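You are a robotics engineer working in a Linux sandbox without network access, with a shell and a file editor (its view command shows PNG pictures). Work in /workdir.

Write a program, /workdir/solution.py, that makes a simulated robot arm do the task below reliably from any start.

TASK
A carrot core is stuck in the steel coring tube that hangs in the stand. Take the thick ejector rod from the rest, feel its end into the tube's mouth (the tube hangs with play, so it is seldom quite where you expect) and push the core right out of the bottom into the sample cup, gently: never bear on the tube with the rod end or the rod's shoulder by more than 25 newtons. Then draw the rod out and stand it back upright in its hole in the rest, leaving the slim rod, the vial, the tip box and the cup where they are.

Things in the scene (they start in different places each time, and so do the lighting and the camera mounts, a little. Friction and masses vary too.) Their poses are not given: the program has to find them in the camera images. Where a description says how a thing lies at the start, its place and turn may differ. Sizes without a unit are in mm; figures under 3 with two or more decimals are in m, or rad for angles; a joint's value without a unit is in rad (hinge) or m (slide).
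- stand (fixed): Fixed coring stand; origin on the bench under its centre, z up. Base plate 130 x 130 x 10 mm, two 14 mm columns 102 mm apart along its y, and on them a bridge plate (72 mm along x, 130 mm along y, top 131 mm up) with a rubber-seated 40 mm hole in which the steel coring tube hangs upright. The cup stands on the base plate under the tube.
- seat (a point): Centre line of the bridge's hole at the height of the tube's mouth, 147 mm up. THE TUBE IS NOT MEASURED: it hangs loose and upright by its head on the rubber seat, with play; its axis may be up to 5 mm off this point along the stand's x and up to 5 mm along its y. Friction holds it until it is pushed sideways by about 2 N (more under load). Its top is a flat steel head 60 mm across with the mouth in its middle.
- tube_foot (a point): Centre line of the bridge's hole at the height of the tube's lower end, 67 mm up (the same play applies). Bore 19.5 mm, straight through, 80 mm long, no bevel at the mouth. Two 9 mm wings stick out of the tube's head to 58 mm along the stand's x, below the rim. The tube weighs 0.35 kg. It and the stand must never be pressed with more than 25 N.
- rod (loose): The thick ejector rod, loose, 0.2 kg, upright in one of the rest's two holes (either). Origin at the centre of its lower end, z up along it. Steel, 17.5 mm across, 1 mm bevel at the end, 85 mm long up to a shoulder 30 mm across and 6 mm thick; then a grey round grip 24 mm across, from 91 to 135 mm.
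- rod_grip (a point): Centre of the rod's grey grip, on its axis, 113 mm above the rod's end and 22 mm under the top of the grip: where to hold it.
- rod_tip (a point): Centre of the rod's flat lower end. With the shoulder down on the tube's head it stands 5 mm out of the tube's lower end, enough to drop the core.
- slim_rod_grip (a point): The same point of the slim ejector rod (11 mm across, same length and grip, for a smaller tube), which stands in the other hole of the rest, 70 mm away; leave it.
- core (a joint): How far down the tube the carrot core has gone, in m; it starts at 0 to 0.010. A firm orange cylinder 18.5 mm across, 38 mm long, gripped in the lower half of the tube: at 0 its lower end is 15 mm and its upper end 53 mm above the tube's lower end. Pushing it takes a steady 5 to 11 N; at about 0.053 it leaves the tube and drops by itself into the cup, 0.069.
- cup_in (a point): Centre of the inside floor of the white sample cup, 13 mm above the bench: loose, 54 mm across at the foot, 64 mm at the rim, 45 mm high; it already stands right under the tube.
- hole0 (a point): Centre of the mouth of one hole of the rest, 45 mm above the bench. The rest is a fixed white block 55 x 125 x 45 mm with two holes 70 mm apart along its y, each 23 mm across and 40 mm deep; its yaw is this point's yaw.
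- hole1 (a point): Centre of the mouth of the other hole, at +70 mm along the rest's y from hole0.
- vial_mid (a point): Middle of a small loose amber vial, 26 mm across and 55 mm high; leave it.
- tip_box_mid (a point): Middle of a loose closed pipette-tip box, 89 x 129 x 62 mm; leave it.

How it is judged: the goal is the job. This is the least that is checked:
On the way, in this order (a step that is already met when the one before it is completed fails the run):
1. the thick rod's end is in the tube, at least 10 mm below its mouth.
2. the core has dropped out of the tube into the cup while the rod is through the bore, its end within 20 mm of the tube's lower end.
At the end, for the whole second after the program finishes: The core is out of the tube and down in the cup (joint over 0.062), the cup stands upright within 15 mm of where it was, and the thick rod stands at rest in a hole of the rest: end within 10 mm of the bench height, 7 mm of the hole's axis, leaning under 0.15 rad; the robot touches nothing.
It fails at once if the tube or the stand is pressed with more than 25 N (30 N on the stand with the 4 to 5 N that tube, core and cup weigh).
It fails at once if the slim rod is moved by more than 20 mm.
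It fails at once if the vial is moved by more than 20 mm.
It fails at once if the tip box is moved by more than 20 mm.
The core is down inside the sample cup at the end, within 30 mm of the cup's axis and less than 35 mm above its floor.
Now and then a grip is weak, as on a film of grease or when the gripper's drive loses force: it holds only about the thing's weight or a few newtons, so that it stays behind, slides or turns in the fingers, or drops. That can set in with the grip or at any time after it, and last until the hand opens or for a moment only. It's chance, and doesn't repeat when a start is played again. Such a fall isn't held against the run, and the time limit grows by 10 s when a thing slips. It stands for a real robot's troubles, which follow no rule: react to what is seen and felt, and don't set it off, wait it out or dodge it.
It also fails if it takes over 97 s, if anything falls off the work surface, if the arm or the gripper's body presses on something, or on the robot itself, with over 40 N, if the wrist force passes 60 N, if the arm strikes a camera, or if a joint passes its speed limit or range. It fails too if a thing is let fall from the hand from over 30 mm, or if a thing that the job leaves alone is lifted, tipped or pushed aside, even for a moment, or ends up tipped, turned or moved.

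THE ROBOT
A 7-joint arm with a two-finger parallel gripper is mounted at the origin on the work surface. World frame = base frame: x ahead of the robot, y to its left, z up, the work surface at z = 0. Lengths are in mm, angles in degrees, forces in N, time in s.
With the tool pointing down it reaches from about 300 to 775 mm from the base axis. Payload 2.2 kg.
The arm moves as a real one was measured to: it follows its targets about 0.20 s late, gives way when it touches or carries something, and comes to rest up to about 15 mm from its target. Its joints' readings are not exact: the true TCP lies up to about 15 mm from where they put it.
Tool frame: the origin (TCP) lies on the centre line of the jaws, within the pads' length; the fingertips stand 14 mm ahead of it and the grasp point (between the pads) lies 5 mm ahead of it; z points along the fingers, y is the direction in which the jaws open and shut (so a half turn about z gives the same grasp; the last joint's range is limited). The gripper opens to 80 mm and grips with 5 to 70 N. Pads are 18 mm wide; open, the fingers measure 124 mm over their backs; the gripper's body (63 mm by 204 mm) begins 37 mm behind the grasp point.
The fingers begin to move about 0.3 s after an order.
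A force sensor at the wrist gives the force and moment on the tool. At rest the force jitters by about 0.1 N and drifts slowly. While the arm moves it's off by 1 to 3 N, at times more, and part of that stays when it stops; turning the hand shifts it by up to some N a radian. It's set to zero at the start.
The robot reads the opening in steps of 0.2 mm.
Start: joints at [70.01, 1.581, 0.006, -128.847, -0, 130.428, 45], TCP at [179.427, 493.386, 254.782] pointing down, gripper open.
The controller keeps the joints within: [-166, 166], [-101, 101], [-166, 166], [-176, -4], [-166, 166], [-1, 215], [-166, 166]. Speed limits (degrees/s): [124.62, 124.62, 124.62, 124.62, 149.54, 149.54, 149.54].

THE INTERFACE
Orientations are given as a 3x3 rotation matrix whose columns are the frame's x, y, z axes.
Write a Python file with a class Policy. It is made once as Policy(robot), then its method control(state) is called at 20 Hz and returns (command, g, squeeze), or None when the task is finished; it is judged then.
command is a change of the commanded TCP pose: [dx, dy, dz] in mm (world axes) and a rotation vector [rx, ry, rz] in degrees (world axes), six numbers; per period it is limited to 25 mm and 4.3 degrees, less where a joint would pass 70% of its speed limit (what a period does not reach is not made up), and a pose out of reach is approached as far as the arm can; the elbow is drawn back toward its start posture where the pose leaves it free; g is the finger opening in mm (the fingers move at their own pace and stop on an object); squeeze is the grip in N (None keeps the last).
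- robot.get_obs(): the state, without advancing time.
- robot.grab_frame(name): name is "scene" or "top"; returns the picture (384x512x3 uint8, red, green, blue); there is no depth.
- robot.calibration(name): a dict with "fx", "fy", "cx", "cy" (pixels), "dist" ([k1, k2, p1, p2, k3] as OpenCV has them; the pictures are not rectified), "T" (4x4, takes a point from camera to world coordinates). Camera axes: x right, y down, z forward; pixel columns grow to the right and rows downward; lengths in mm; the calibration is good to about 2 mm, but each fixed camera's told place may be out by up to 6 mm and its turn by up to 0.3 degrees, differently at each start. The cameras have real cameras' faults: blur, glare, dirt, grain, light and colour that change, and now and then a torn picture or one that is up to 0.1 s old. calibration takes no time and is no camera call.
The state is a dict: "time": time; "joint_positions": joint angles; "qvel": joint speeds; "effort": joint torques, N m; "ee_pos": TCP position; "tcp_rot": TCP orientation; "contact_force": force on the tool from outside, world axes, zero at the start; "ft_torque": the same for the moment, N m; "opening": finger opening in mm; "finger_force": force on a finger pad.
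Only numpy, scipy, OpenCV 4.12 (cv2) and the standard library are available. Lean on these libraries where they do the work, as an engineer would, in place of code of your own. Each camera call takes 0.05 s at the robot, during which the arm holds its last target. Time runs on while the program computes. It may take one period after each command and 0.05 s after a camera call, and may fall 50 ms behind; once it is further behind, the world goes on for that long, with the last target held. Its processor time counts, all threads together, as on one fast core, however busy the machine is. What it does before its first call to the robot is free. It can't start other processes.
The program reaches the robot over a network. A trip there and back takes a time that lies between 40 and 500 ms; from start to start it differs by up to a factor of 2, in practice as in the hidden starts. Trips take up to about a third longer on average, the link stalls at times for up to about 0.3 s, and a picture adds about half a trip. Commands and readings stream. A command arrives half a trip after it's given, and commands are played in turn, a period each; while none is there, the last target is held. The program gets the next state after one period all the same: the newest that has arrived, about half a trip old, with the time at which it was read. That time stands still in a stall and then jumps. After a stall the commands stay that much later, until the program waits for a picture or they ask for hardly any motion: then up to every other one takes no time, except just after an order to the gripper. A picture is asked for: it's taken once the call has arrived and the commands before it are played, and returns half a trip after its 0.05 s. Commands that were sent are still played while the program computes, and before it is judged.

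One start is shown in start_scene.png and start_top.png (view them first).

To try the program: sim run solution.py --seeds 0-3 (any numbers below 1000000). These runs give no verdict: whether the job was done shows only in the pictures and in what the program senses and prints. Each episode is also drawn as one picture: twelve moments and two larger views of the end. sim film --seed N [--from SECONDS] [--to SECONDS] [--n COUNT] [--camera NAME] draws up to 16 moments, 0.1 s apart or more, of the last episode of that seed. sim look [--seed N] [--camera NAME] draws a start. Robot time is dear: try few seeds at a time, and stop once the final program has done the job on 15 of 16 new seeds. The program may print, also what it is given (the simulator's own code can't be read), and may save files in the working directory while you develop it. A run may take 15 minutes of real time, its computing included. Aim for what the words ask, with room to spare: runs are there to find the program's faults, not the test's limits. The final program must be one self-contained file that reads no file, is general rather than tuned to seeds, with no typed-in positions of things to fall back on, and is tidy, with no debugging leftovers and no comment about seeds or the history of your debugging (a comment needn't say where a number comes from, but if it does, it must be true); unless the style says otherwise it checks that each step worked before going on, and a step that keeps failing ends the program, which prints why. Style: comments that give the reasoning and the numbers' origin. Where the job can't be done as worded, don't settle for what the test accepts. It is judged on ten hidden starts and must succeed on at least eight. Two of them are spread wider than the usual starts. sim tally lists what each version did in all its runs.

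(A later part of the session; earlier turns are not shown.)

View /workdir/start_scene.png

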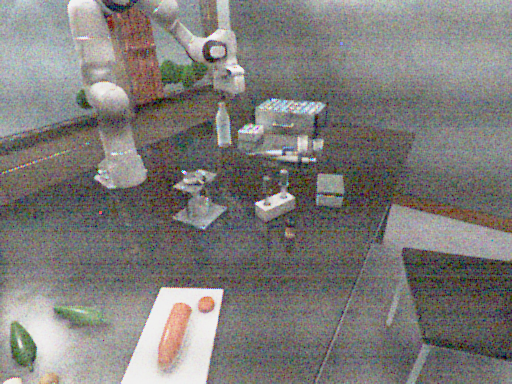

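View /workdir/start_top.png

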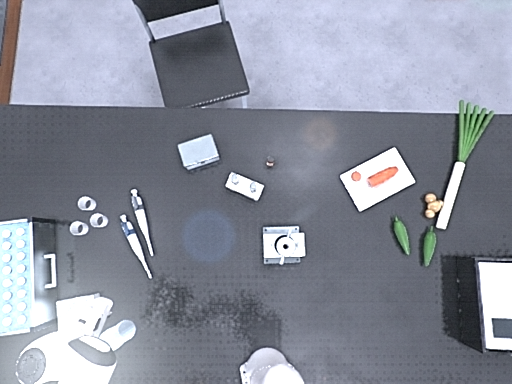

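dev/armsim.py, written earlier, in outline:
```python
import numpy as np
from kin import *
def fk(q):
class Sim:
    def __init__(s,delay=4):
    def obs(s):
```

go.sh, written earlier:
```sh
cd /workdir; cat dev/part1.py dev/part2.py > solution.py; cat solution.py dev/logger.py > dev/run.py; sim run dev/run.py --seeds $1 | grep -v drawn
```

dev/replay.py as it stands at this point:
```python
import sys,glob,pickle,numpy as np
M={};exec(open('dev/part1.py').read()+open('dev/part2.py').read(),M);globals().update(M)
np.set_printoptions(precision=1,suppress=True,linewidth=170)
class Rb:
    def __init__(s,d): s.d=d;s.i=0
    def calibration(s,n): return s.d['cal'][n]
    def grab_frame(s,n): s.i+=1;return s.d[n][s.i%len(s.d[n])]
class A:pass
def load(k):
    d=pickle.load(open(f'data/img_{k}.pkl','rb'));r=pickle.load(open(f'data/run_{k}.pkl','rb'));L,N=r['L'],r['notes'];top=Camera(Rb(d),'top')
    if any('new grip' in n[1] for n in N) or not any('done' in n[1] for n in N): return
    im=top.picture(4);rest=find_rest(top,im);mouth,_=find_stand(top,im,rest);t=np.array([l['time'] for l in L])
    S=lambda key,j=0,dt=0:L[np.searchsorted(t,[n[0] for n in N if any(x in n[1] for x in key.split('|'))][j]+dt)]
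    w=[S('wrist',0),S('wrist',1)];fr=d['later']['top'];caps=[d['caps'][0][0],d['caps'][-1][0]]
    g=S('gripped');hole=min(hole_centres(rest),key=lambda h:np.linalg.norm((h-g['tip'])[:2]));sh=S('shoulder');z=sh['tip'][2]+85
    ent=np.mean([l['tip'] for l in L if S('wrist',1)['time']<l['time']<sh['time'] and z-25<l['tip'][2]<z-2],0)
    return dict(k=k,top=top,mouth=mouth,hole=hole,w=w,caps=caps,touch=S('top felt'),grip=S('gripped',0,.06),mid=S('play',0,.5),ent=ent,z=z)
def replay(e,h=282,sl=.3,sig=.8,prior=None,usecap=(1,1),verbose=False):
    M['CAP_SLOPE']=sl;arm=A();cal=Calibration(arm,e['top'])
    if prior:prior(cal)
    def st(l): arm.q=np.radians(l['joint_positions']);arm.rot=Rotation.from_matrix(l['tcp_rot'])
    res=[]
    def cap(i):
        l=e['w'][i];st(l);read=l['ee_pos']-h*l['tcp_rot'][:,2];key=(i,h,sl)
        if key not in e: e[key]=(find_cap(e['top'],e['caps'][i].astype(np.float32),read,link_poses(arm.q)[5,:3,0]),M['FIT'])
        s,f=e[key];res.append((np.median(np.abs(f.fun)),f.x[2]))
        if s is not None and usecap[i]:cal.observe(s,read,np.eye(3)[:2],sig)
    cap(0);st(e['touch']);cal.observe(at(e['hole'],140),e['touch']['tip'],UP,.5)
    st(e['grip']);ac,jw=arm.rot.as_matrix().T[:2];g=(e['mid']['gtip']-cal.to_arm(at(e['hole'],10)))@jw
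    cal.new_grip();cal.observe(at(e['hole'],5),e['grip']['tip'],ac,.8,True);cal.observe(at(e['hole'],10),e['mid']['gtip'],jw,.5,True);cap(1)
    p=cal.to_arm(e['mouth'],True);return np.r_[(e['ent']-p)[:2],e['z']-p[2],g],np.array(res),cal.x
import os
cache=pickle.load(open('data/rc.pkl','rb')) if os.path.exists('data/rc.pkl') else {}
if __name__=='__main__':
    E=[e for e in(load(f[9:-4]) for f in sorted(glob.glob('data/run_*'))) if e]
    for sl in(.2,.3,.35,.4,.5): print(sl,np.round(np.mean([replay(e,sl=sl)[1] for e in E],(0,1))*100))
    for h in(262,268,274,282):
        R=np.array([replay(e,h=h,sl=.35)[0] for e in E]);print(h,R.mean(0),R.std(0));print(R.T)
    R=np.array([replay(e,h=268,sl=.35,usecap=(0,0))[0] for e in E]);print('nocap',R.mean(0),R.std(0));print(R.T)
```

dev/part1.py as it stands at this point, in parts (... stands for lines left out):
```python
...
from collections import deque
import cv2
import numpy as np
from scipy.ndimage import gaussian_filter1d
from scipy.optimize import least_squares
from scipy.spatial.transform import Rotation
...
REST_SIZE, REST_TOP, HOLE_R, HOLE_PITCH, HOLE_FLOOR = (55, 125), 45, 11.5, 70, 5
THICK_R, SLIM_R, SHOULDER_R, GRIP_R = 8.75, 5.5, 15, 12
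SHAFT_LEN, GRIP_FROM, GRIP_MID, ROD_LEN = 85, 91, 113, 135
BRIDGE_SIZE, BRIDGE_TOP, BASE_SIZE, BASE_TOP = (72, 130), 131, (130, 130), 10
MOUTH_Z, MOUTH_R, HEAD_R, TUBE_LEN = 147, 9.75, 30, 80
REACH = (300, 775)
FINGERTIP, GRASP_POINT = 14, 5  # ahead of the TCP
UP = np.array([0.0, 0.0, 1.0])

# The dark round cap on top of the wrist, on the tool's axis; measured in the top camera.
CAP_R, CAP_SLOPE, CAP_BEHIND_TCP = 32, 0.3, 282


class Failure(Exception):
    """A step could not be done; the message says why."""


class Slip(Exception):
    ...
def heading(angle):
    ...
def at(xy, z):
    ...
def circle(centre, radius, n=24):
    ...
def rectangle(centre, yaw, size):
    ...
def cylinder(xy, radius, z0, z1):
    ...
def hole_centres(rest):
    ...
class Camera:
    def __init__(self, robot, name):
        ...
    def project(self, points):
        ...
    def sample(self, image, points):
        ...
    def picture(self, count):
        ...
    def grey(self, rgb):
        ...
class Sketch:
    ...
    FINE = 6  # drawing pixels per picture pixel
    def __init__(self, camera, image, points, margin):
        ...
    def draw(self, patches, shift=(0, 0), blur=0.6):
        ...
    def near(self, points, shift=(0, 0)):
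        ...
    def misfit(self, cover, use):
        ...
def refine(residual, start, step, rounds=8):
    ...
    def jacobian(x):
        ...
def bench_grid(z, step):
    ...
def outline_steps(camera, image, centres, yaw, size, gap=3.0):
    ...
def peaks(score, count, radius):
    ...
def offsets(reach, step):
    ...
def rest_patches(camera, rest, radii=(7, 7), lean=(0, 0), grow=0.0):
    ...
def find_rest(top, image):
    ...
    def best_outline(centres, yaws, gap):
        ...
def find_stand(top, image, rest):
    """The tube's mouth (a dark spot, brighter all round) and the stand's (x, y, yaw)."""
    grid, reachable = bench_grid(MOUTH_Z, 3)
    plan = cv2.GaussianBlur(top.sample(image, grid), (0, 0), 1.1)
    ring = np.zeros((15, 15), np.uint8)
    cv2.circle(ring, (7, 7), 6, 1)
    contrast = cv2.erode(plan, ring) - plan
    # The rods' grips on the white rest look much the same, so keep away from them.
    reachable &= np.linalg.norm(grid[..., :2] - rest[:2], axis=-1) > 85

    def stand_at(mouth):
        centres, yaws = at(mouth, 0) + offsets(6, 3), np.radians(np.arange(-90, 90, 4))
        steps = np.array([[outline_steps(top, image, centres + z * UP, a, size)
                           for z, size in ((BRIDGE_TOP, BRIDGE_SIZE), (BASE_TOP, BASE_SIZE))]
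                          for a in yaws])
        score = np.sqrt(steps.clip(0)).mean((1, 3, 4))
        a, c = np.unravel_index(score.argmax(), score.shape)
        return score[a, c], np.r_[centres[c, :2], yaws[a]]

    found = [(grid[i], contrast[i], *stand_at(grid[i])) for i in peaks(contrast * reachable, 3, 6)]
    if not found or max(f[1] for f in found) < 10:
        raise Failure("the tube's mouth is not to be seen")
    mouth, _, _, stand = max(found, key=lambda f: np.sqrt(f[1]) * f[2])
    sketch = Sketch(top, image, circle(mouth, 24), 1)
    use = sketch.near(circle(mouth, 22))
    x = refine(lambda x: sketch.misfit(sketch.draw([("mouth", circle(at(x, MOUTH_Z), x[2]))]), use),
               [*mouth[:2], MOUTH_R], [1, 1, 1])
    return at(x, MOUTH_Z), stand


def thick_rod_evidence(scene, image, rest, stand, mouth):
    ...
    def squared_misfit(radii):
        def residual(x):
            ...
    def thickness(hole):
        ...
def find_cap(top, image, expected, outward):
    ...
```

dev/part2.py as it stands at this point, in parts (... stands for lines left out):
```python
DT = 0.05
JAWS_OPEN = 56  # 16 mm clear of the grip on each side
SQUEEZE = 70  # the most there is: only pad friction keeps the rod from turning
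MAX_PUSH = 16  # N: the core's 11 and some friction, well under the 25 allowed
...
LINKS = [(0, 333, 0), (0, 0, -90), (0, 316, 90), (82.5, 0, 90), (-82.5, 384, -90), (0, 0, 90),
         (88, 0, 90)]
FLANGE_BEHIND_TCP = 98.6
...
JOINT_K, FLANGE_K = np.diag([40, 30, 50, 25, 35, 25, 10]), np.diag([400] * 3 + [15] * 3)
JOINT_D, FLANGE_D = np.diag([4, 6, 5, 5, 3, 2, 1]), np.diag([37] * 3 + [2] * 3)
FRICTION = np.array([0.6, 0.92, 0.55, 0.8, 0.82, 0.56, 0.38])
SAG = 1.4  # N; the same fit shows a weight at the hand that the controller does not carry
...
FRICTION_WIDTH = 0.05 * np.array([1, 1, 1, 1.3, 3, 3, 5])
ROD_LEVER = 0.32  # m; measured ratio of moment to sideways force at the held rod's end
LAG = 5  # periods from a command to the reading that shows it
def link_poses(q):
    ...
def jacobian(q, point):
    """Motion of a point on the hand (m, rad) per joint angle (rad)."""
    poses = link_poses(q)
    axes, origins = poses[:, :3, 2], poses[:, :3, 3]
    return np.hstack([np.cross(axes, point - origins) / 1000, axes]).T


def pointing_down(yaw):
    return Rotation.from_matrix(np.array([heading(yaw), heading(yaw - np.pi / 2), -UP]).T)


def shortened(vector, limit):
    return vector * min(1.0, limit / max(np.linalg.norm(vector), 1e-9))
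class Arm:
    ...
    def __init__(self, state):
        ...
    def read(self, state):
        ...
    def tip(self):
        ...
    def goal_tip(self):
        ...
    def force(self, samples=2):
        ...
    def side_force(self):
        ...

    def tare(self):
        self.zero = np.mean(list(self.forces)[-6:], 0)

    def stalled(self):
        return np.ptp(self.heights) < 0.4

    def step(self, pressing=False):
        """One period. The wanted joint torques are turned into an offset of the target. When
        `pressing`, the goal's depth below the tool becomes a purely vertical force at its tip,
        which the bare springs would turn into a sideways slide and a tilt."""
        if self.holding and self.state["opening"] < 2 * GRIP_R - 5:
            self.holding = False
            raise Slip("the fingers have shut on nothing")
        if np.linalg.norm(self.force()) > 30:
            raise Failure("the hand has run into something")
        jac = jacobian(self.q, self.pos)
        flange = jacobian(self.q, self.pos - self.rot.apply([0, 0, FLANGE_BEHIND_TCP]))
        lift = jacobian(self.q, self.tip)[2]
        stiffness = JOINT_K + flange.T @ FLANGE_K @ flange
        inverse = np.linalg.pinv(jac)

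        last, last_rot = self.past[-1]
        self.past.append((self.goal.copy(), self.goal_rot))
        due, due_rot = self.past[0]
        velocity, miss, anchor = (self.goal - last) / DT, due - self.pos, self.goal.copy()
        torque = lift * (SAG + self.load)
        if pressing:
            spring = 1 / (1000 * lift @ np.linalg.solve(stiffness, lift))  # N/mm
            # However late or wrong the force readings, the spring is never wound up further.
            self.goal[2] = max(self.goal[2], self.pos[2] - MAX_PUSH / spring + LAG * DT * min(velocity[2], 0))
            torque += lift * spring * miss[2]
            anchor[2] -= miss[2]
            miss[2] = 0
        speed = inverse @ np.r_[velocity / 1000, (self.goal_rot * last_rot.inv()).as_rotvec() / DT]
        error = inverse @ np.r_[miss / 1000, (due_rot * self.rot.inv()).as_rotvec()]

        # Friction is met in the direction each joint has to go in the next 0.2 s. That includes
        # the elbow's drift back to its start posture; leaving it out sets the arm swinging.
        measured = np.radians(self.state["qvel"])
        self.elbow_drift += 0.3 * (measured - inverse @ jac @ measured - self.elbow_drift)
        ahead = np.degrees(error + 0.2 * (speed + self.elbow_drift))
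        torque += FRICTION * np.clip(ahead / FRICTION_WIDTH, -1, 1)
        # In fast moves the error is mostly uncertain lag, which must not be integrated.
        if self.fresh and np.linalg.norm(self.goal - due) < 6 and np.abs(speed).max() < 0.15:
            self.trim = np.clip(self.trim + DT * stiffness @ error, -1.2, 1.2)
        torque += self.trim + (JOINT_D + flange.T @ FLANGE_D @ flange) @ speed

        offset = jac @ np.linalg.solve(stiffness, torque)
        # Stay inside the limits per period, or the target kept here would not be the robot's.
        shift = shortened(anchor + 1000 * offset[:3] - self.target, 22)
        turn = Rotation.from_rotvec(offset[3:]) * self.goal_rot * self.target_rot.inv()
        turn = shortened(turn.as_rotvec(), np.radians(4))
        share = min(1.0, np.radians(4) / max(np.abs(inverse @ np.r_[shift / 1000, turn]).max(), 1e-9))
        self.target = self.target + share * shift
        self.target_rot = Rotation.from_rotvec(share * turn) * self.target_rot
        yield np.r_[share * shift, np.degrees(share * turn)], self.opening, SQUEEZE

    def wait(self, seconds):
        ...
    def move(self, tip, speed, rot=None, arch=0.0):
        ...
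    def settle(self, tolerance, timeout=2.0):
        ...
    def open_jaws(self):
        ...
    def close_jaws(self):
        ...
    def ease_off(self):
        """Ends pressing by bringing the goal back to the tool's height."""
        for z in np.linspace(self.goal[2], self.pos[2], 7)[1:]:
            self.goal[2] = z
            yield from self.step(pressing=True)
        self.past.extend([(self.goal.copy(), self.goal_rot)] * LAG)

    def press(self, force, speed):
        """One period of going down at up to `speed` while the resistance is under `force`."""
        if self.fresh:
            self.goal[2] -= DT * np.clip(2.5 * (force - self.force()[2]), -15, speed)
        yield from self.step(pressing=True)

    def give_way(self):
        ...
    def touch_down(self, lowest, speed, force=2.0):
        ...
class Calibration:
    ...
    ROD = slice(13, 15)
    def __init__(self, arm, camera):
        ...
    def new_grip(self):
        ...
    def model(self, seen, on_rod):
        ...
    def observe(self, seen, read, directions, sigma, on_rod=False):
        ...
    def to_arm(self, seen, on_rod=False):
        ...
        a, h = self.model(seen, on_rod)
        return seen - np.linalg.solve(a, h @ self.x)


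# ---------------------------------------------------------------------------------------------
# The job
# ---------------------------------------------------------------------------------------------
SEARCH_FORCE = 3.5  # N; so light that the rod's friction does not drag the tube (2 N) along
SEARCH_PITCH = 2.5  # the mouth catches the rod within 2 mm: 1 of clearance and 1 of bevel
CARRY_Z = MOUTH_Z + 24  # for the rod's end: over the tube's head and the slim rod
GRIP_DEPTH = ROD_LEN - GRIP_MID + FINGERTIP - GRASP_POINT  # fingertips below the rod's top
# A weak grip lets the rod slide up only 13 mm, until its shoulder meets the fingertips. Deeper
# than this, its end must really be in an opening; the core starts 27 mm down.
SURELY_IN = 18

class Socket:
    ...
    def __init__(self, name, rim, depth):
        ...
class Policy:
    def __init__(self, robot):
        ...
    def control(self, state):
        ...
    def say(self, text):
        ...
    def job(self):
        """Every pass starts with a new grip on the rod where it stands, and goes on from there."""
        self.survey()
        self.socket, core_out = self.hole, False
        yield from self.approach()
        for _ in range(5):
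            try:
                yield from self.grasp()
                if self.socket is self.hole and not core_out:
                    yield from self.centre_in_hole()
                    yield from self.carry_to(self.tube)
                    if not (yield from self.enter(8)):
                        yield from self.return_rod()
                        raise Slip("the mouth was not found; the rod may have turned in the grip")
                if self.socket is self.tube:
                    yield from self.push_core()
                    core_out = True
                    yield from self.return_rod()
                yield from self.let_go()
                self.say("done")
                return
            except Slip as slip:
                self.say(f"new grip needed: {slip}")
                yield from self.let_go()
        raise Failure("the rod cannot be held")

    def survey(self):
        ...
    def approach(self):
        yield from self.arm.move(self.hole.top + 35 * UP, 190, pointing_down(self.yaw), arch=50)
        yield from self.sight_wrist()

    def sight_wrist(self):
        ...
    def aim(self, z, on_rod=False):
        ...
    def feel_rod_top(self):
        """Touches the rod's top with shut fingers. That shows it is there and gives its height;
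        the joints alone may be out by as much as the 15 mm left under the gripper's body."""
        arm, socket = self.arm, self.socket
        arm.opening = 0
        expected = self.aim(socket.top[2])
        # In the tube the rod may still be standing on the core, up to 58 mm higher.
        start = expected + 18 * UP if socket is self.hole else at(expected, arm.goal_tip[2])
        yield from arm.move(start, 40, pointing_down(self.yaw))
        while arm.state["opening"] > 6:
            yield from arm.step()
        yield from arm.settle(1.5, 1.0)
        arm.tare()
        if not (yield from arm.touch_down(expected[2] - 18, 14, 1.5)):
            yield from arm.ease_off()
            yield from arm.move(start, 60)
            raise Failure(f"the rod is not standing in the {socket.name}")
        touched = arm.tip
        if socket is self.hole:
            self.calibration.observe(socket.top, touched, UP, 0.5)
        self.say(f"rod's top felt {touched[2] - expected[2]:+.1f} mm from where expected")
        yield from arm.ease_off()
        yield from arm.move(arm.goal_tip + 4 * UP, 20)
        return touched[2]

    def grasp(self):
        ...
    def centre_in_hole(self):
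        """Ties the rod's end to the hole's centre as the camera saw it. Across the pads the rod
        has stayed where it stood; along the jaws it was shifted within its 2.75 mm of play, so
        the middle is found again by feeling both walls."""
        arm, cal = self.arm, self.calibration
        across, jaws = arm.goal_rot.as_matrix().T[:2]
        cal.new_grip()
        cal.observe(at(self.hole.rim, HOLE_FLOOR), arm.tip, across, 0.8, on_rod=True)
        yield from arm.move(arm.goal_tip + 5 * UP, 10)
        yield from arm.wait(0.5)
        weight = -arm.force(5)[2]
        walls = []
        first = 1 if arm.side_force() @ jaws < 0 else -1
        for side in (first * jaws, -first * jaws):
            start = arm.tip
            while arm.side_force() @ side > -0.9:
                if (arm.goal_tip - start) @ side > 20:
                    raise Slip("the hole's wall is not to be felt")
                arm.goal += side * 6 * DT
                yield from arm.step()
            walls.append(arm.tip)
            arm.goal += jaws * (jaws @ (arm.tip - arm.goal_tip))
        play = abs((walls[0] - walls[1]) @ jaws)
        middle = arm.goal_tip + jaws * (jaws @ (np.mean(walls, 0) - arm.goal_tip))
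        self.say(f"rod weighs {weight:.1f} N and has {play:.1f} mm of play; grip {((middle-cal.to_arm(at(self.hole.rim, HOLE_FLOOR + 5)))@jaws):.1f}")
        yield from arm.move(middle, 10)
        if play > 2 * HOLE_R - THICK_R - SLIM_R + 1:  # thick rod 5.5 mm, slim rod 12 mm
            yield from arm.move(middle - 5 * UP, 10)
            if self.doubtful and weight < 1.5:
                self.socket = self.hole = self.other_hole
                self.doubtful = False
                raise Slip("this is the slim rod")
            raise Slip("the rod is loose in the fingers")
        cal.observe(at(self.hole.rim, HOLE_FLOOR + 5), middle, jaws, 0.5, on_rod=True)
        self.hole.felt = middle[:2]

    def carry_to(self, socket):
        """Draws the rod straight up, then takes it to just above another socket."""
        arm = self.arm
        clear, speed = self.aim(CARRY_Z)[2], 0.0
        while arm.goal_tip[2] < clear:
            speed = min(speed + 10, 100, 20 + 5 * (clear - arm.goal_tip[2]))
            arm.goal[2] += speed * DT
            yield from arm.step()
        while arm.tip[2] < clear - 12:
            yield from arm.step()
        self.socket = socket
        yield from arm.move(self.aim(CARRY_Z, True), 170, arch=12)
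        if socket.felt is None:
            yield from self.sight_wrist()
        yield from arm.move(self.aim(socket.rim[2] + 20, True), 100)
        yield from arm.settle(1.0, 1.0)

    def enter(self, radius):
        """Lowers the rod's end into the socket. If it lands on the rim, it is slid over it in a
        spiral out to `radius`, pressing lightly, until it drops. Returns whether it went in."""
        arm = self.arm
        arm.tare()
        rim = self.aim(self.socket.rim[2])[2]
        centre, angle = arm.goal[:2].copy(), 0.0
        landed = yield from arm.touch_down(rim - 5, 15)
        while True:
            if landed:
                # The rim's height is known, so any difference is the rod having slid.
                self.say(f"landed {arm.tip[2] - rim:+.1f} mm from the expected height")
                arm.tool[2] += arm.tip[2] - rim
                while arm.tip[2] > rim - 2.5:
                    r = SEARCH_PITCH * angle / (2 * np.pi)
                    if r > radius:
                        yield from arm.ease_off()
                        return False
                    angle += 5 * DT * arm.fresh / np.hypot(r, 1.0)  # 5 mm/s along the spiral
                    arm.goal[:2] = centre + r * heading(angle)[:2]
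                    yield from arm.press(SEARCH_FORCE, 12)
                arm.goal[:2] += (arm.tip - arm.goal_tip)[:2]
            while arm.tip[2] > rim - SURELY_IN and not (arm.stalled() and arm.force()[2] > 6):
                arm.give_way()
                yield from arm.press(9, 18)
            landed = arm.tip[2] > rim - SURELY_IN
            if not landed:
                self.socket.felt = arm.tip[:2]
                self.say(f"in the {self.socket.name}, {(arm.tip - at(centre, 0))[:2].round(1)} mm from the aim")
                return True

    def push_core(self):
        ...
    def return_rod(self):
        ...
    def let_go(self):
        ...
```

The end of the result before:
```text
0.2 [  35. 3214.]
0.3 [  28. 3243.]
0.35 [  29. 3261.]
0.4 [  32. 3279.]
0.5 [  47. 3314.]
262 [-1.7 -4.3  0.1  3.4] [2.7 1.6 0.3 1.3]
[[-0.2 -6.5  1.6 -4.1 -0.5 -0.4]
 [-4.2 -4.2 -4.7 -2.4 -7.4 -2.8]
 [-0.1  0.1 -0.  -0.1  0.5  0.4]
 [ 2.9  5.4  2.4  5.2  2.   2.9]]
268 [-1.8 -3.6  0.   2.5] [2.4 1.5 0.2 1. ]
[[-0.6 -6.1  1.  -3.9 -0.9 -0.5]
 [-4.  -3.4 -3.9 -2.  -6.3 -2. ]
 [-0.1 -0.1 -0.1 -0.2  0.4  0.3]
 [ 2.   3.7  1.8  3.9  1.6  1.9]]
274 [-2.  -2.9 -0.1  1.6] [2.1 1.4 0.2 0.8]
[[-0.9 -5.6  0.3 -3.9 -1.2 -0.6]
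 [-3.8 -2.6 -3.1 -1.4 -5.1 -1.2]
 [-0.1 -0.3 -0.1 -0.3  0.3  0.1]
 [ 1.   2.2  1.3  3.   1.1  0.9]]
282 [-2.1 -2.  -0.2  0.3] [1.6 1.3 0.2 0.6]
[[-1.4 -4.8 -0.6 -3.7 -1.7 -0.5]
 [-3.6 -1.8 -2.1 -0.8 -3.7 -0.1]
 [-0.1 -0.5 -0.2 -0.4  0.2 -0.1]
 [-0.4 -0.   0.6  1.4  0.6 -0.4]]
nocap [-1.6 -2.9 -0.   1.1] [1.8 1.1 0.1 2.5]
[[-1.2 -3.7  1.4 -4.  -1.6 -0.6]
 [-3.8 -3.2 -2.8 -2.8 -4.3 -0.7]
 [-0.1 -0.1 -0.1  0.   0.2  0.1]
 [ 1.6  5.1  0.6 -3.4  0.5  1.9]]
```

```bash
cd /workdir; cat > dev/m1.py <<'E'
import sys,glob,pickle;sys.path.insert(0,'dev')
from part1 import *
class Rb:
    def __init__(s,d): s.d=d;s.i=0
    def calibration(s,n): return s.d['cal'][n]
    def grab_frame(s,n): s.i+=1;return s.d[n][s.i%len(s.d[n])]
fits=pickle.load(open('data/fits.pkl','rb'));T=[];X=[]
for f in sorted(fits):
    top=Camera(Rb(pickle.load(open(f,'rb'))),'top');im=top.picture(4);m=fits[f][1]
    g=np.stack(np.meshgrid(np.arange(42,-42,-.35),np.arange(42,-42,-.35),indexing='ij'),-1);P=m+np.concatenate([g,g[...,:1]*0],-1)
    uv=top.project(P).astype(np.float32);t=cv2.remap(im,uv,None,cv2.INTER_CUBIC);t=cv2.cvtColor(cv2.normalize(t,None,0,255,cv2.NORM_MINMAX).astype(np.uint8),8)
    for r in(9.75,30):cv2.circle(t,(120,120),int(r/.35),(0,0,255))
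    sl=(m-top.pos)[:2]/(top.pos-m)[2];cv2.line(t,(120,120),(int(120-sl[1]*200),int(120-sl[0]*200)),(0,255,0));T.append(t)
cv2.imwrite('pics/z.png',np.vstack([np.hstack(T[i:i+8]) for i in range(0,len(T),8)]))
E
python3 dev/m1.py
```

View /workdir/pics/z.png

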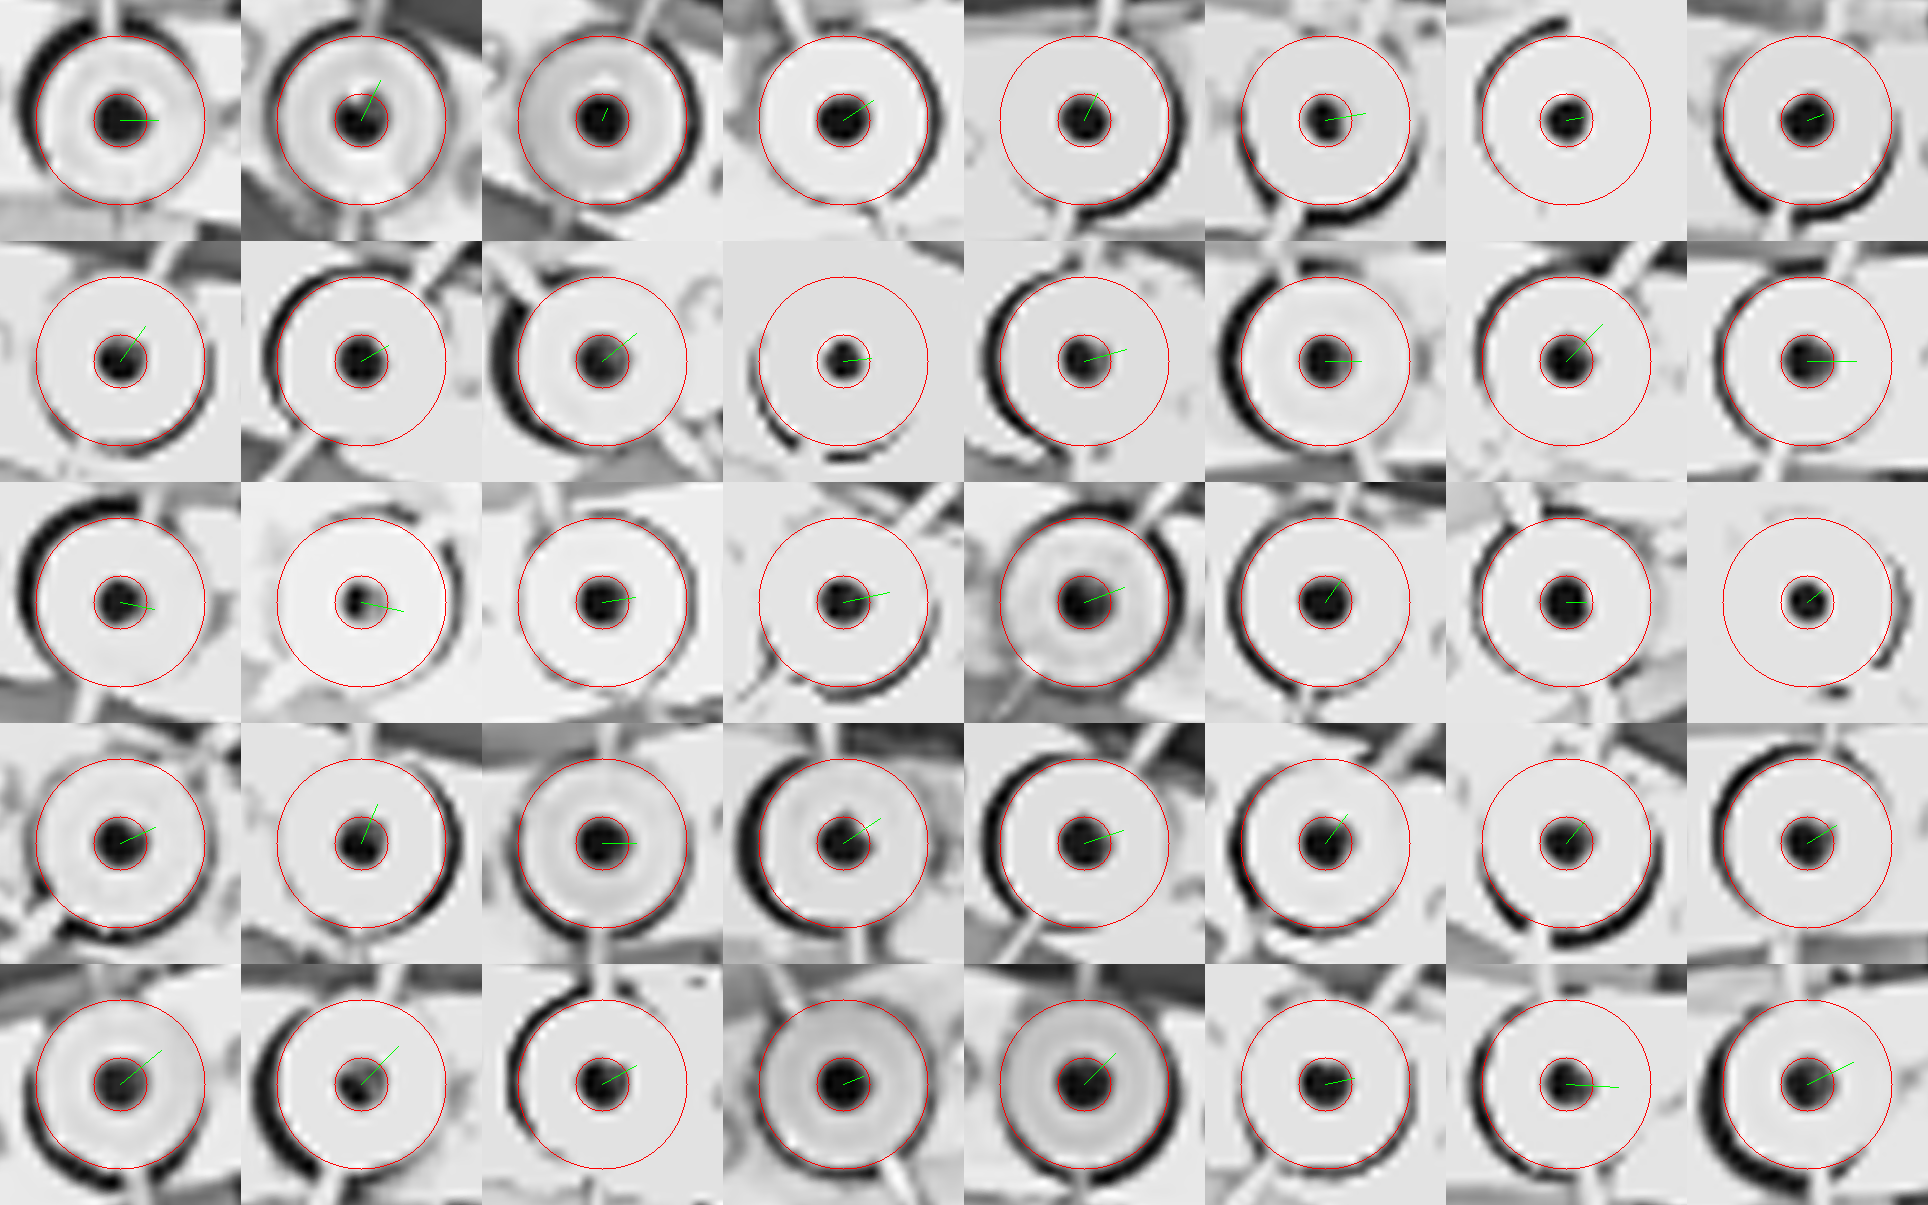

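```bash
cd /workdir; python3 - <<'E'
def rep(a,b):
    global s
    assert a in s,a;s=s.replace(a,b)
s=open('dev/part1.py').read()
a=s.index("    x = refine(lambda x: sketch.misfit(sketch.draw([(\"mouth\"");b=s.index("    return at(x, MOUTH_Z), stand")
s=s[:a]+'''    # Seen aslant, the mouth shows the lit far wall next to the darker core, some 32 mm down.
    # Taking the two as one spot would put the centre up to 1 mm too near the camera.
    slant = 32 * at(top.pos - mouth, 0) / (top.pos[2] - MOUTH_Z)

    def residual(x):
        rim = circle(at(x, MOUTH_Z), x[2], 48)
        both = np.vstack([rim, rim + slant])
        core = both[np.linalg.norm(both - np.vstack([at(x, MOUTH_Z) + slant] * 48 + [at(x, MOUTH_Z)] * 48), axis=1) <= x[2]]
        return sketch.misfit(sketch.draw([("wall", rim), ("core", core)]), use)

    x = refine(residual, [*mouth[:2], MOUTH_R], [1, 1, 1])
'''+s[b:]
rep('''        rim = circle(at(x, MOUTH_Z), x[2], 48)
        both = np.vstack([rim, rim + slant])
        core = both[np.linalg.norm(both - np.vstack([at(x, MOUTH_Z) + slant] * 48 + [at(x, MOUTH_Z)] * 48), axis=1) <= x[2]]
        return sketch.misfit(sketch.draw([("wall", rim), ("core", core)]), use)
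''','''        wall, floor = (sketch.draw([("in", circle(at(x, MOUTH_Z) + s, x[2]))], blur=0.1)["in"]
                       for s in (0, slant))
        cover = {"ground": 1 - wall, "wall": wall, "core": np.minimum(wall, floor)}
        return sketch.misfit({k: cv2.GaussianBlur(c, (5, 5), 0.6) for k, c in cover.items()}, use)
''')
open('dev/part1.py','w').write(s)
s=open('dev/part2.py').read()
rep("def step(self, pressing=False):","def step(self, pressing=False, drag=(0, 0)):")
rep("        lift = jacobian(self.q, self.tip)[2]\n","        *sideways, lift = jacobian(self.q, self.tip)[:3]\n")
rep("torque = lift * (SAG + self.load)","torque = lift * (SAG + self.load) + np.dot(drag, sideways)")
rep("if self.fresh and np.linalg.norm(self.goal - due) < 6 and np.abs(speed).max() < 0.15:","slow = np.linalg.norm(self.goal - due) < 6 and np.abs(speed).max() < 0.15\n        if self.fresh and slow and not np.any(drag):")
rep("def press(self, force, speed):","def press(self, force, speed, drag=(0, 0)):")
rep("-15, speed)\n        yield from self.step(pressing=True)","-15, speed)\n        yield from self.step(pressing=True, drag=drag)")
rep("                    yield from arm.press(SEARCH_FORCE, 12)","                    yield from arm.press(SEARCH_FORCE, 12, DRAG * heading(angle + np.arctan(angle))[:2])")
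rep("SEARCH_PITCH = 2.5 ","DRAG = 0.7\nSEARCH_PITCH = 2.5 ")
open('dev/part2.py','w').write(s)
E
cat > dev/s3.py <<'E'
import sys;sys.path.insert(0,'dev')
from armsim import *
from multiprocessing import Pool
src=open('dev/part1.py').read()+open('dev/part2.py').read()
def run(a):
    reps,seed=a;s=src;rg=np.random.default_rng(seed);np.random.seed(seed)
    for x,y in reps:
        assert x in s,x;s=s.replace(x,y)
    M={};exec(s,M);sim=Sim(int(rg.choice([4,4,5,6,8])));at=M['at'];mouth=np.array([rg.uniform(420,660),rg.uniform(-200,-50)]);an=rg.uniform(0,7);r=rg.uniform(1.5,5);hole=mouth+r*np.array([np.cos(an),np.sin(an)]);mu=rg.uniform(.15,.3)
    sim.q=sim.q0.copy()
    ob=sim.obs
    def obs():
        o=ob();o['ft_torque']=np.cross([0,0,-.32],sim.F)+np.random.randn(3)*.008;o['opening']=23;return o
    arm=M['Arm'](obs());P=M['Policy'].__new__(M['Policy']);P.arm=arm;P.say=lambda t:0;P.aim=lambda z,o=0:at(mouth,z);P.socket=M['Socket']('t',at(mouth,147),85);out=[]
    def ext(p,R,v):
        d=p[:2]-hole;n=np.linalg.norm(d);u=d/n;z=p[2]-147
        if n>2: pen,N=-z,np.array([0,0,1.])
        else:
            pen,N=(n-2-z)/1.414,np.r_[-u,1]/1.414
            if z<-1 : pen,N=n-1,np.r_[-u,0]
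        if z<-1 and n>1 and n-1<-z: pen,N=n-1,np.r_[-u,0]
        if pen<=0 or (n<1):return np.zeros(3)
        f=max(0,25*pen-.15*v@N);vt=v-N*(v@N);return f*N-mu*f*vt/(np.linalg.norm(vt)+.8)
    def job():
        arm.tool=np.array([0,0,118.]);yield from arm.move(at([500,200],171),300,M['pointing_down'](1.3));yield from arm.wait(2);yield from arm.move(at(mouth,171),170);yield from arm.wait(.8);yield from arm.move(at(mouth,167),100);yield from arm.settle(1,1)
        sim.ext=ext;t=sim.t;ok=yield from P.enter(7);out.append(sim.t-t if ok else 30)
    try:
      for c,g,sq in job():
        sim.step(c);arm.read(obs())
    except M['Failure']: return 31
    return out[0]
def V(**k):
    d=dict(DRAG='DRAG = 0.7',SEARCH_PITCH='SEARCH_PITCH = 2.5',SEARCH_FORCE='SEARCH_FORCE = 3.5')
    return [(d[a],f'{a} = {b}') for a,b in k.items()]
if __name__=='__main__':
  O=eval(sys.argv[1]);N=20
  with Pool(4) as p:R=np.array(p.map(run,[(o,s) for o in O for s in range(N)])).reshape(-1,N)
  for o,r in zip(O,R):print([b for a,b in o],r.mean().round(1),np.sort(r).round().astype(int))
E
export OMP_NUM_THREADS=1 OPENBLAS_NUM_THREADS=1; time python3 dev/s3.py "[V(DRAG=0),V(),V(DRAG=1.1),V(SEARCH_PITCH=2),V(SEARCH_PITCH=2,SEARCH_FORCE=2.5,DRAG=.6),V(SEARCH_PITCH=2,SEARCH_FORCE=5,DRAG=1.2),V(SEARCH_PITCH=1.6)]"; python3 dev/replay.py | tail -10
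```

```text
['DRAG = 0'] 6.7 [ 3  3  3  3  4  4  5  5  5  6  6  6  6  6  6  7  9  9  9 30]
[] 4.6 [3 3 3 3 3 4 4 4 4 4 4 5 5 5 6 6 6 6 6 9]
['DRAG = 1.1'] 4.2 [3 3 3 3 3 4 4 4 4 4 4 4 4 5 5 5 5 6 6 6]
['SEARCH_PITCH = 2'] 4.6 [3 3 3 3 3 4 4 4 4 4 5 5 5 5 6 6 6 6 6 8]
['SEARCH_PITCH = 2', 'SEARCH_FORCE = 2.5', 'DRAG = 0.6'] 5.1 [3 3 3 3 4 4 4 4 4 5 5 5 5 6 6 6 8 8 9 9]
['SEARCH_PITCH = 2', 'SEARCH_FORCE = 5', 'DRAG = 1.2'] 3.8 [3 3 3 3 3 3 3 3 3 4 4 4 4 4 4 5 5 5 6 6]
['SEARCH_PITCH = 1.6'] 5.1 [3 3 3 3 4 4 4 4 5 5 5 5 5 6 7 7 7 8 8 9]
282 [-2.5 -1.3 -0.2  0.3] [1.6 1.3 0.2 0.6]
[[-2.2 -4.9 -1.  -4.2 -2.3 -0.5]
 [-3.3 -0.1 -1.6 -0.3 -2.6 -0.1]
 [-0.1 -0.5 -0.2 -0.4  0.2 -0.1]
 [-0.4 -0.   0.6  1.4  0.6 -0.4]]
nocap [-2.  -2.3 -0.   1.1] [1.8 1.  0.1 2.5]
[[-2.  -3.7  1.  -4.4 -2.2 -0.6]
 [-3.5 -1.5 -2.3 -2.4 -3.2 -0.7]
 [-0.1 -0.1 -0.1  0.   0.2  0.1]
 [ 1.6  5.1  0.6 -3.4  0.5  1.9]]

real	2m18.087s
user	8m46.617s
sys	0m0.580s
```

```bash
cd /workdir; python3 - <<'E'
def rep(a,b):
    global s
    assert a in s,a;s=s.replace(a,b)
s=open('dev/part1.py').read()
rep("32, 0.3, 282","32.5, 0.32, 285")
open('dev/part1.py','w').write(s)
s=open('dev/part2.py').read()
rep("DRAG = 0.7","DRAG = 1.1");rep("SEARCH_FORCE = 3.5","SEARCH_FORCE = 4.5");rep("SEARCH_PITCH = 2.5","SEARCH_PITCH = 2.0")
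rep("while arm.tip[2] > rim - 2.5:","while arm.tip[2] > rim - 0.9:")
rep("angle += 5 * DT * arm.fresh / np.hypot(r, 1.0)  # 5 mm/s","angle += 6 * DT * arm.fresh / np.hypot(r, 1.0)  # 6 mm/s")
rep("self.enter(8)","self.enter(7)")
rep("socket.rim[2] + 20, True), 100)","socket.rim[2] + 12, True), 100)")
rep("arm.goal += side * 6 * DT","arm.goal += side * 7 * DT")
rep("arm.move(start, 40, pointing","arm.move(start, 50, pointing")
rep("        walls = []\n",'''        if weight < 0.6:
            raise Slip("the rod has stayed behind")
        walls = []
''')
open('dev/part2.py','w').write(s)
E
bash dev/go.sh 16-25
```

```text
seed 16: ran (44.46 s, 0.51 s of it while the program computed)
  peaks (forces smoothed over 0.04 s; joint_speed as a share of its limit): {'wrist_N': 5.22, 'joint_speed': 0.42}
  printed:
      0.0 s  thick rod at [535. 133.] (evidence 1.19), mouth at [ 575. -187.]
      5.3 s  wrist seen [-6.  -4.9] mm from its reading
      7.6 s  rod's top felt +6.8 mm from where expected
     12.0 s  gripped: opening 22.8, force [ 0.1  0.2 -0.8]
     14.9 s  rod weighs 2.3 N and has 6.2 mm of play; grip 0.2
     20.1 s  wrist seen [-7.   2.1] mm from its reading
     22.6 s  landed -0.1 mm from the expected height
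     24.4 s  in the tube, [-0.8 -1.9] mm from the aim
     30.6 s  shoulder down at 84.7 mm: the core is out 2.4
     38.6 s  in the hole, [0.  0.2] mm from the aim
     40.1 s  rod's end on the hole's floor, 39.9 mm down
     42.9 s  done
    log 43969
seed 17: ran (45.1 s, 0.35 s of it while the program computed)
  peaks (forces smoothed over 0.04 s; joint_speed as a share of its limit): {'wrist_N': 5.55, 'joint_speed': 0.3}
  printed:
      0.0 s  thick rod at [407. 230.] (evidence 0.39), mouth at [ 569. -139.]
      4.8 s  wrist seen [-4.2  1.8] mm from its reading
      7.2 s  rod's top felt +6.6 mm from where expected
     12.0 s  gripped: opening 23.0, force [ 0.2 -0.2  0.8]
     15.0 s  rod weighs 2.0 N and has 6.1 mm of play; grip 0.8
     20.8 s  wrist seen [-5.5  9.6] mm from its reading
     24.3 s  in the tube, [-0.2  0.1] mm from the aim
     30.7 s  shoulder down at 84.5 mm: the core is out 2.8
     39.1 s  in the hole, [-0.2  0. ] mm from the aim
     40.6 s  rod's end on the hole's floor, 39.8 mm down
     43.5 s  done
    log 46821
seed 18: ran (47.53 s, 0.36 s of it while the program computed)
  peaks (forces smoothed over 0.04 s; joint_speed as a share of its limit): {'wrist_N': 3.54, 'joint_speed': 0.28}
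  printed:
      0.0 s  thick rod at [646. 137.] (evidence 1.93), mouth at [ 466. -137.]
      6.7 s  wrist seen [-3.5 -1.5] mm from its reading
      8.8 s  rod's top felt +8.1 mm from where expected
     12.9 s  gripped: opening 23.0, force [-0.4 -0.3  1.1]
     15.9 s  rod weighs 2.2 N and has 6.3 mm of play; grip 0.4
     21.2 s  wrist seen [0.9 6.1] mm from its reading
     23.5 s  landed -0.3 mm from the expected height
     27.6 s  in the tube, [-3.1 -1.6] mm from the aim
     33.7 s  shoulder down at 85.1 mm: the core is out 2.6
     41.8 s  in the hole, [-0.6 -1. ] mm from the aim
     43.1 s  rod's end on the hole's floor, 39.5 mm down
     46.0 s  done
    log 45068
seed 19: ran (42.32 s, 0.49 s of it while the program computed)
  peaks (forces smoothed over 0.04 s; joint_speed as a share of its limit): {'wrist_N': 4.07, 'joint_speed': 0.35}
  printed:
      0.0 s  thick rod at [590. 230.] (evidence 0.78), mouth at [531.   2.]
      5.8 s  wrist seen [ 2.7 -0.2] mm from its reading
      7.8 s  rod's top felt +8.4 mm from where expected
     11.6 s  gripped: opening 22.8, force [-0.2  0.1  0.6]
     14.9 s  rod weighs 2.4 N and has 6.4 mm of play; grip -0.3
     20.2 s  wrist seen [4.7 4.5] mm from its reading
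     23.1 s  in the tube, [ 0.1 -0.1] mm from the aim
     29.4 s  shoulder down at 85.1 mm: the core is out 1.7
     36.9 s  in the hole, [-1. -0.] mm from the aim
     38.3 s  rod's end on the hole's floor, 39.8 mm down
     40.9 s  done
    log 46321
seed 20: ran (47.68 s, 0.62 s of it while the program computed)
  peaks (forces smoothed over 0.04 s; joint_speed as a share of its limit): {'wrist_N': 4.92, 'joint_speed': 0.43}
  printed:
      0.0 s  thick rod at [514. 209.] (evidence 1.23), mouth at [ 459. -146.]
      5.7 s  wrist seen [-0.8 -5.2] mm from its reading
      8.1 s  rod's top felt +7.1 mm from where expected
     13.4 s  gripped: opening 23.0, force [-0.2  0.1 -0.4]
     17.2 s  rod weighs 1.9 N and has 6.0 mm of play; grip 0.6
     22.6 s  wrist seen [1.5 0.3] mm from its reading
     25.1 s  landed -0.3 mm from the expected height
     27.2 s  in the tube, [-2.6 -1.6] mm from the aim
     33.2 s  shoulder down at 84.7 mm: the core is out 2.5
     41.6 s  in the hole, [-0.4 -1.1] mm from the aim
     43.1 s  rod's end on the hole's floor, 39.6 mm down
     46.1 s  done
    log 46257
seed 21: ran (44.0 s, 0.41 s of it while the program computed)
  peaks (forces smoothed over 0.04 s; joint_speed as a share of its limit): {'wrist_N': 4.13, 'joint_speed': 0.32}
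  printed:
      0.0 s  thick rod at [585. 133.] (evidence 1.48), mouth at [ 512. -197.]
      5.3 s  wrist seen [2.5 3.4] mm from its reading
      7.6 s  rod's top felt +8.1 mm from where expected
     11.9 s  gripped: opening 22.8, force [-0.3  0.   1. ]
     15.5 s  rod weighs 1.9 N and has 6.4 mm of play; grip -0.2
     21.0 s  wrist seen [3.2 8. ] mm from its reading
     23.3 s  landed +0.1 mm from the expected height
     24.9 s  in the tube, [-0.8 -1.6] mm from the aim
     30.9 s  shoulder down at 84.9 mm: the core is out 1.9
     38.7 s  in the hole, [ 0.1 -0.3] mm from the aim
     40.2 s  rod's end on the hole's floor, 40.0 mm down
     42.6 s  done
    log 46203
seed 22: ran (45.43 s, 0.38 s of it while the program computed)
  peaks (forces smoothed over 0.04 s; joint_speed as a share of its limit): {'wrist_N': 4.21, 'joint_speed': 0.41}
  printed:
      0.0 s  thick rod at [587. 214.] (evidence 0.38), mouth at [ 539. -136.]
      6.5 s  wrist seen [-3.8 -5.4] mm from its reading
      8.8 s  rod's top felt +7.3 mm from where expected
     13.3 s  gripped: opening 22.8, force [-0.4  0.   0.2]
     16.6 s  rod weighs 2.3 N and has 6.3 mm of play; grip -1.5
     22.2 s  wrist seen [-3.8  0.5] mm from its reading
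     25.7 s  in the tube, [-0.4  0.1] mm from the aim
     31.5 s  shoulder down at 85.0 mm: the core is out 2.2
     39.7 s  in the hole, [-0.4 -1.1] mm from the aim
     41.2 s  rod's end on the hole's floor, 39.9 mm down
     43.9 s  done
    log 43470
seed 23: ran (44.79 s, 0.43 s of it while the program computed)
  peaks (forces smoothed over 0.04 s; joint_speed as a share of its limit): {'wrist_N': 4.14, 'joint_speed': 0.24}
  printed:
      0.0 s  thick rod at [553. 135.] (evidence 1.26), mouth at [ 486. -123.]
      5.5 s  wrist seen [-1.5 -3.9] mm from its reading
      8.2 s  rod's top felt +7.4 mm from where expected
     13.5 s  gripped: opening 22.8, force [-0.2 -0.1 -0.7]
     16.5 s  rod weighs 2.4 N and has 6.6 mm of play; grip 0.1
     21.6 s  wrist seen [-0.4  0.7] mm from its reading
     25.1 s  in the tube, [ 0.5 -0.1] mm from the aim
     31.0 s  shoulder down at 85.1 mm: the core is out 2.9
     38.7 s  in the hole, [-0.8 -0.1] mm from the aim
     40.2 s  rod's end on the hole's floor, 39.9 mm down
     43.2 s  done
    log 45252
seed 24: ran (45.97 s, 0.46 s of it while the program computed)
  peaks (forces smoothed over 0.04 s; joint_speed as a share of its limit): {'wrist_N': 3.39, 'joint_speed': 0.32}
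  printed:
      0.0 s  thick rod at [653. 132.] (evidence 1.52), mouth at [ 448. -210.]
      5.9 s  wrist seen [-8.   5.2] mm from its reading
      8.2 s  rod's top felt +7.8 mm from where expected
     13.4 s  gripped: opening 22.8, force [-0.3 -0.2  0. ]
     16.5 s  rod weighs 2.3 N and has 6.4 mm of play; grip -0.6
     22.0 s  wrist seen [-2.2 13. ] mm from its reading
     24.4 s  landed -0.3 mm from the expected height
     26.1 s  in the tube, [-1.1 -1.6] mm from the aim
     31.6 s  shoulder down at 84.9 mm: the core is out 2.3
     40.1 s  in the hole, [-0.5 -1.6] mm from the aim
     41.5 s  rod's end on the hole's floor, 39.5 mm down
     44.5 s  done
    log 45221
seed 25: ran (47.24 s, 0.46 s of it while the program computed)
  peaks (forces smoothed over 0.04 s; joint_speed as a share of its limit): {'wrist_N': 4.6, 'joint_speed': 0.21}
  printed:
      0.0 s  thick rod at [583. 114.] (evidence 1.54), mouth at [ 437. -191.]
      5.6 s  wrist seen [-6.9 -2.1] mm from its reading
      8.2 s  rod's top felt +7.2 mm from where expected
     13.1 s  gripped: opening 23.0, force [-0.2 -0.3 -0.8]
     16.0 s  rod weighs 2.6 N and has 6.0 mm of play; grip 0.3
     21.1 s  wrist seen [-1.5  6. ] mm from its reading
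     23.4 s  landed -0.5 mm from the expected height
     27.4 s  in the tube, [-4.  -1.5] mm from the aim
     33.3 s  shoulder down at 85.0 mm: the core is out 3.2
     41.4 s  in the hole, [-0.8  0.8] mm from the aim
     42.7 s  rod's end on the hole's floor, 39.3 mm down
     45.7 s  done
    log 43775
10 run
```

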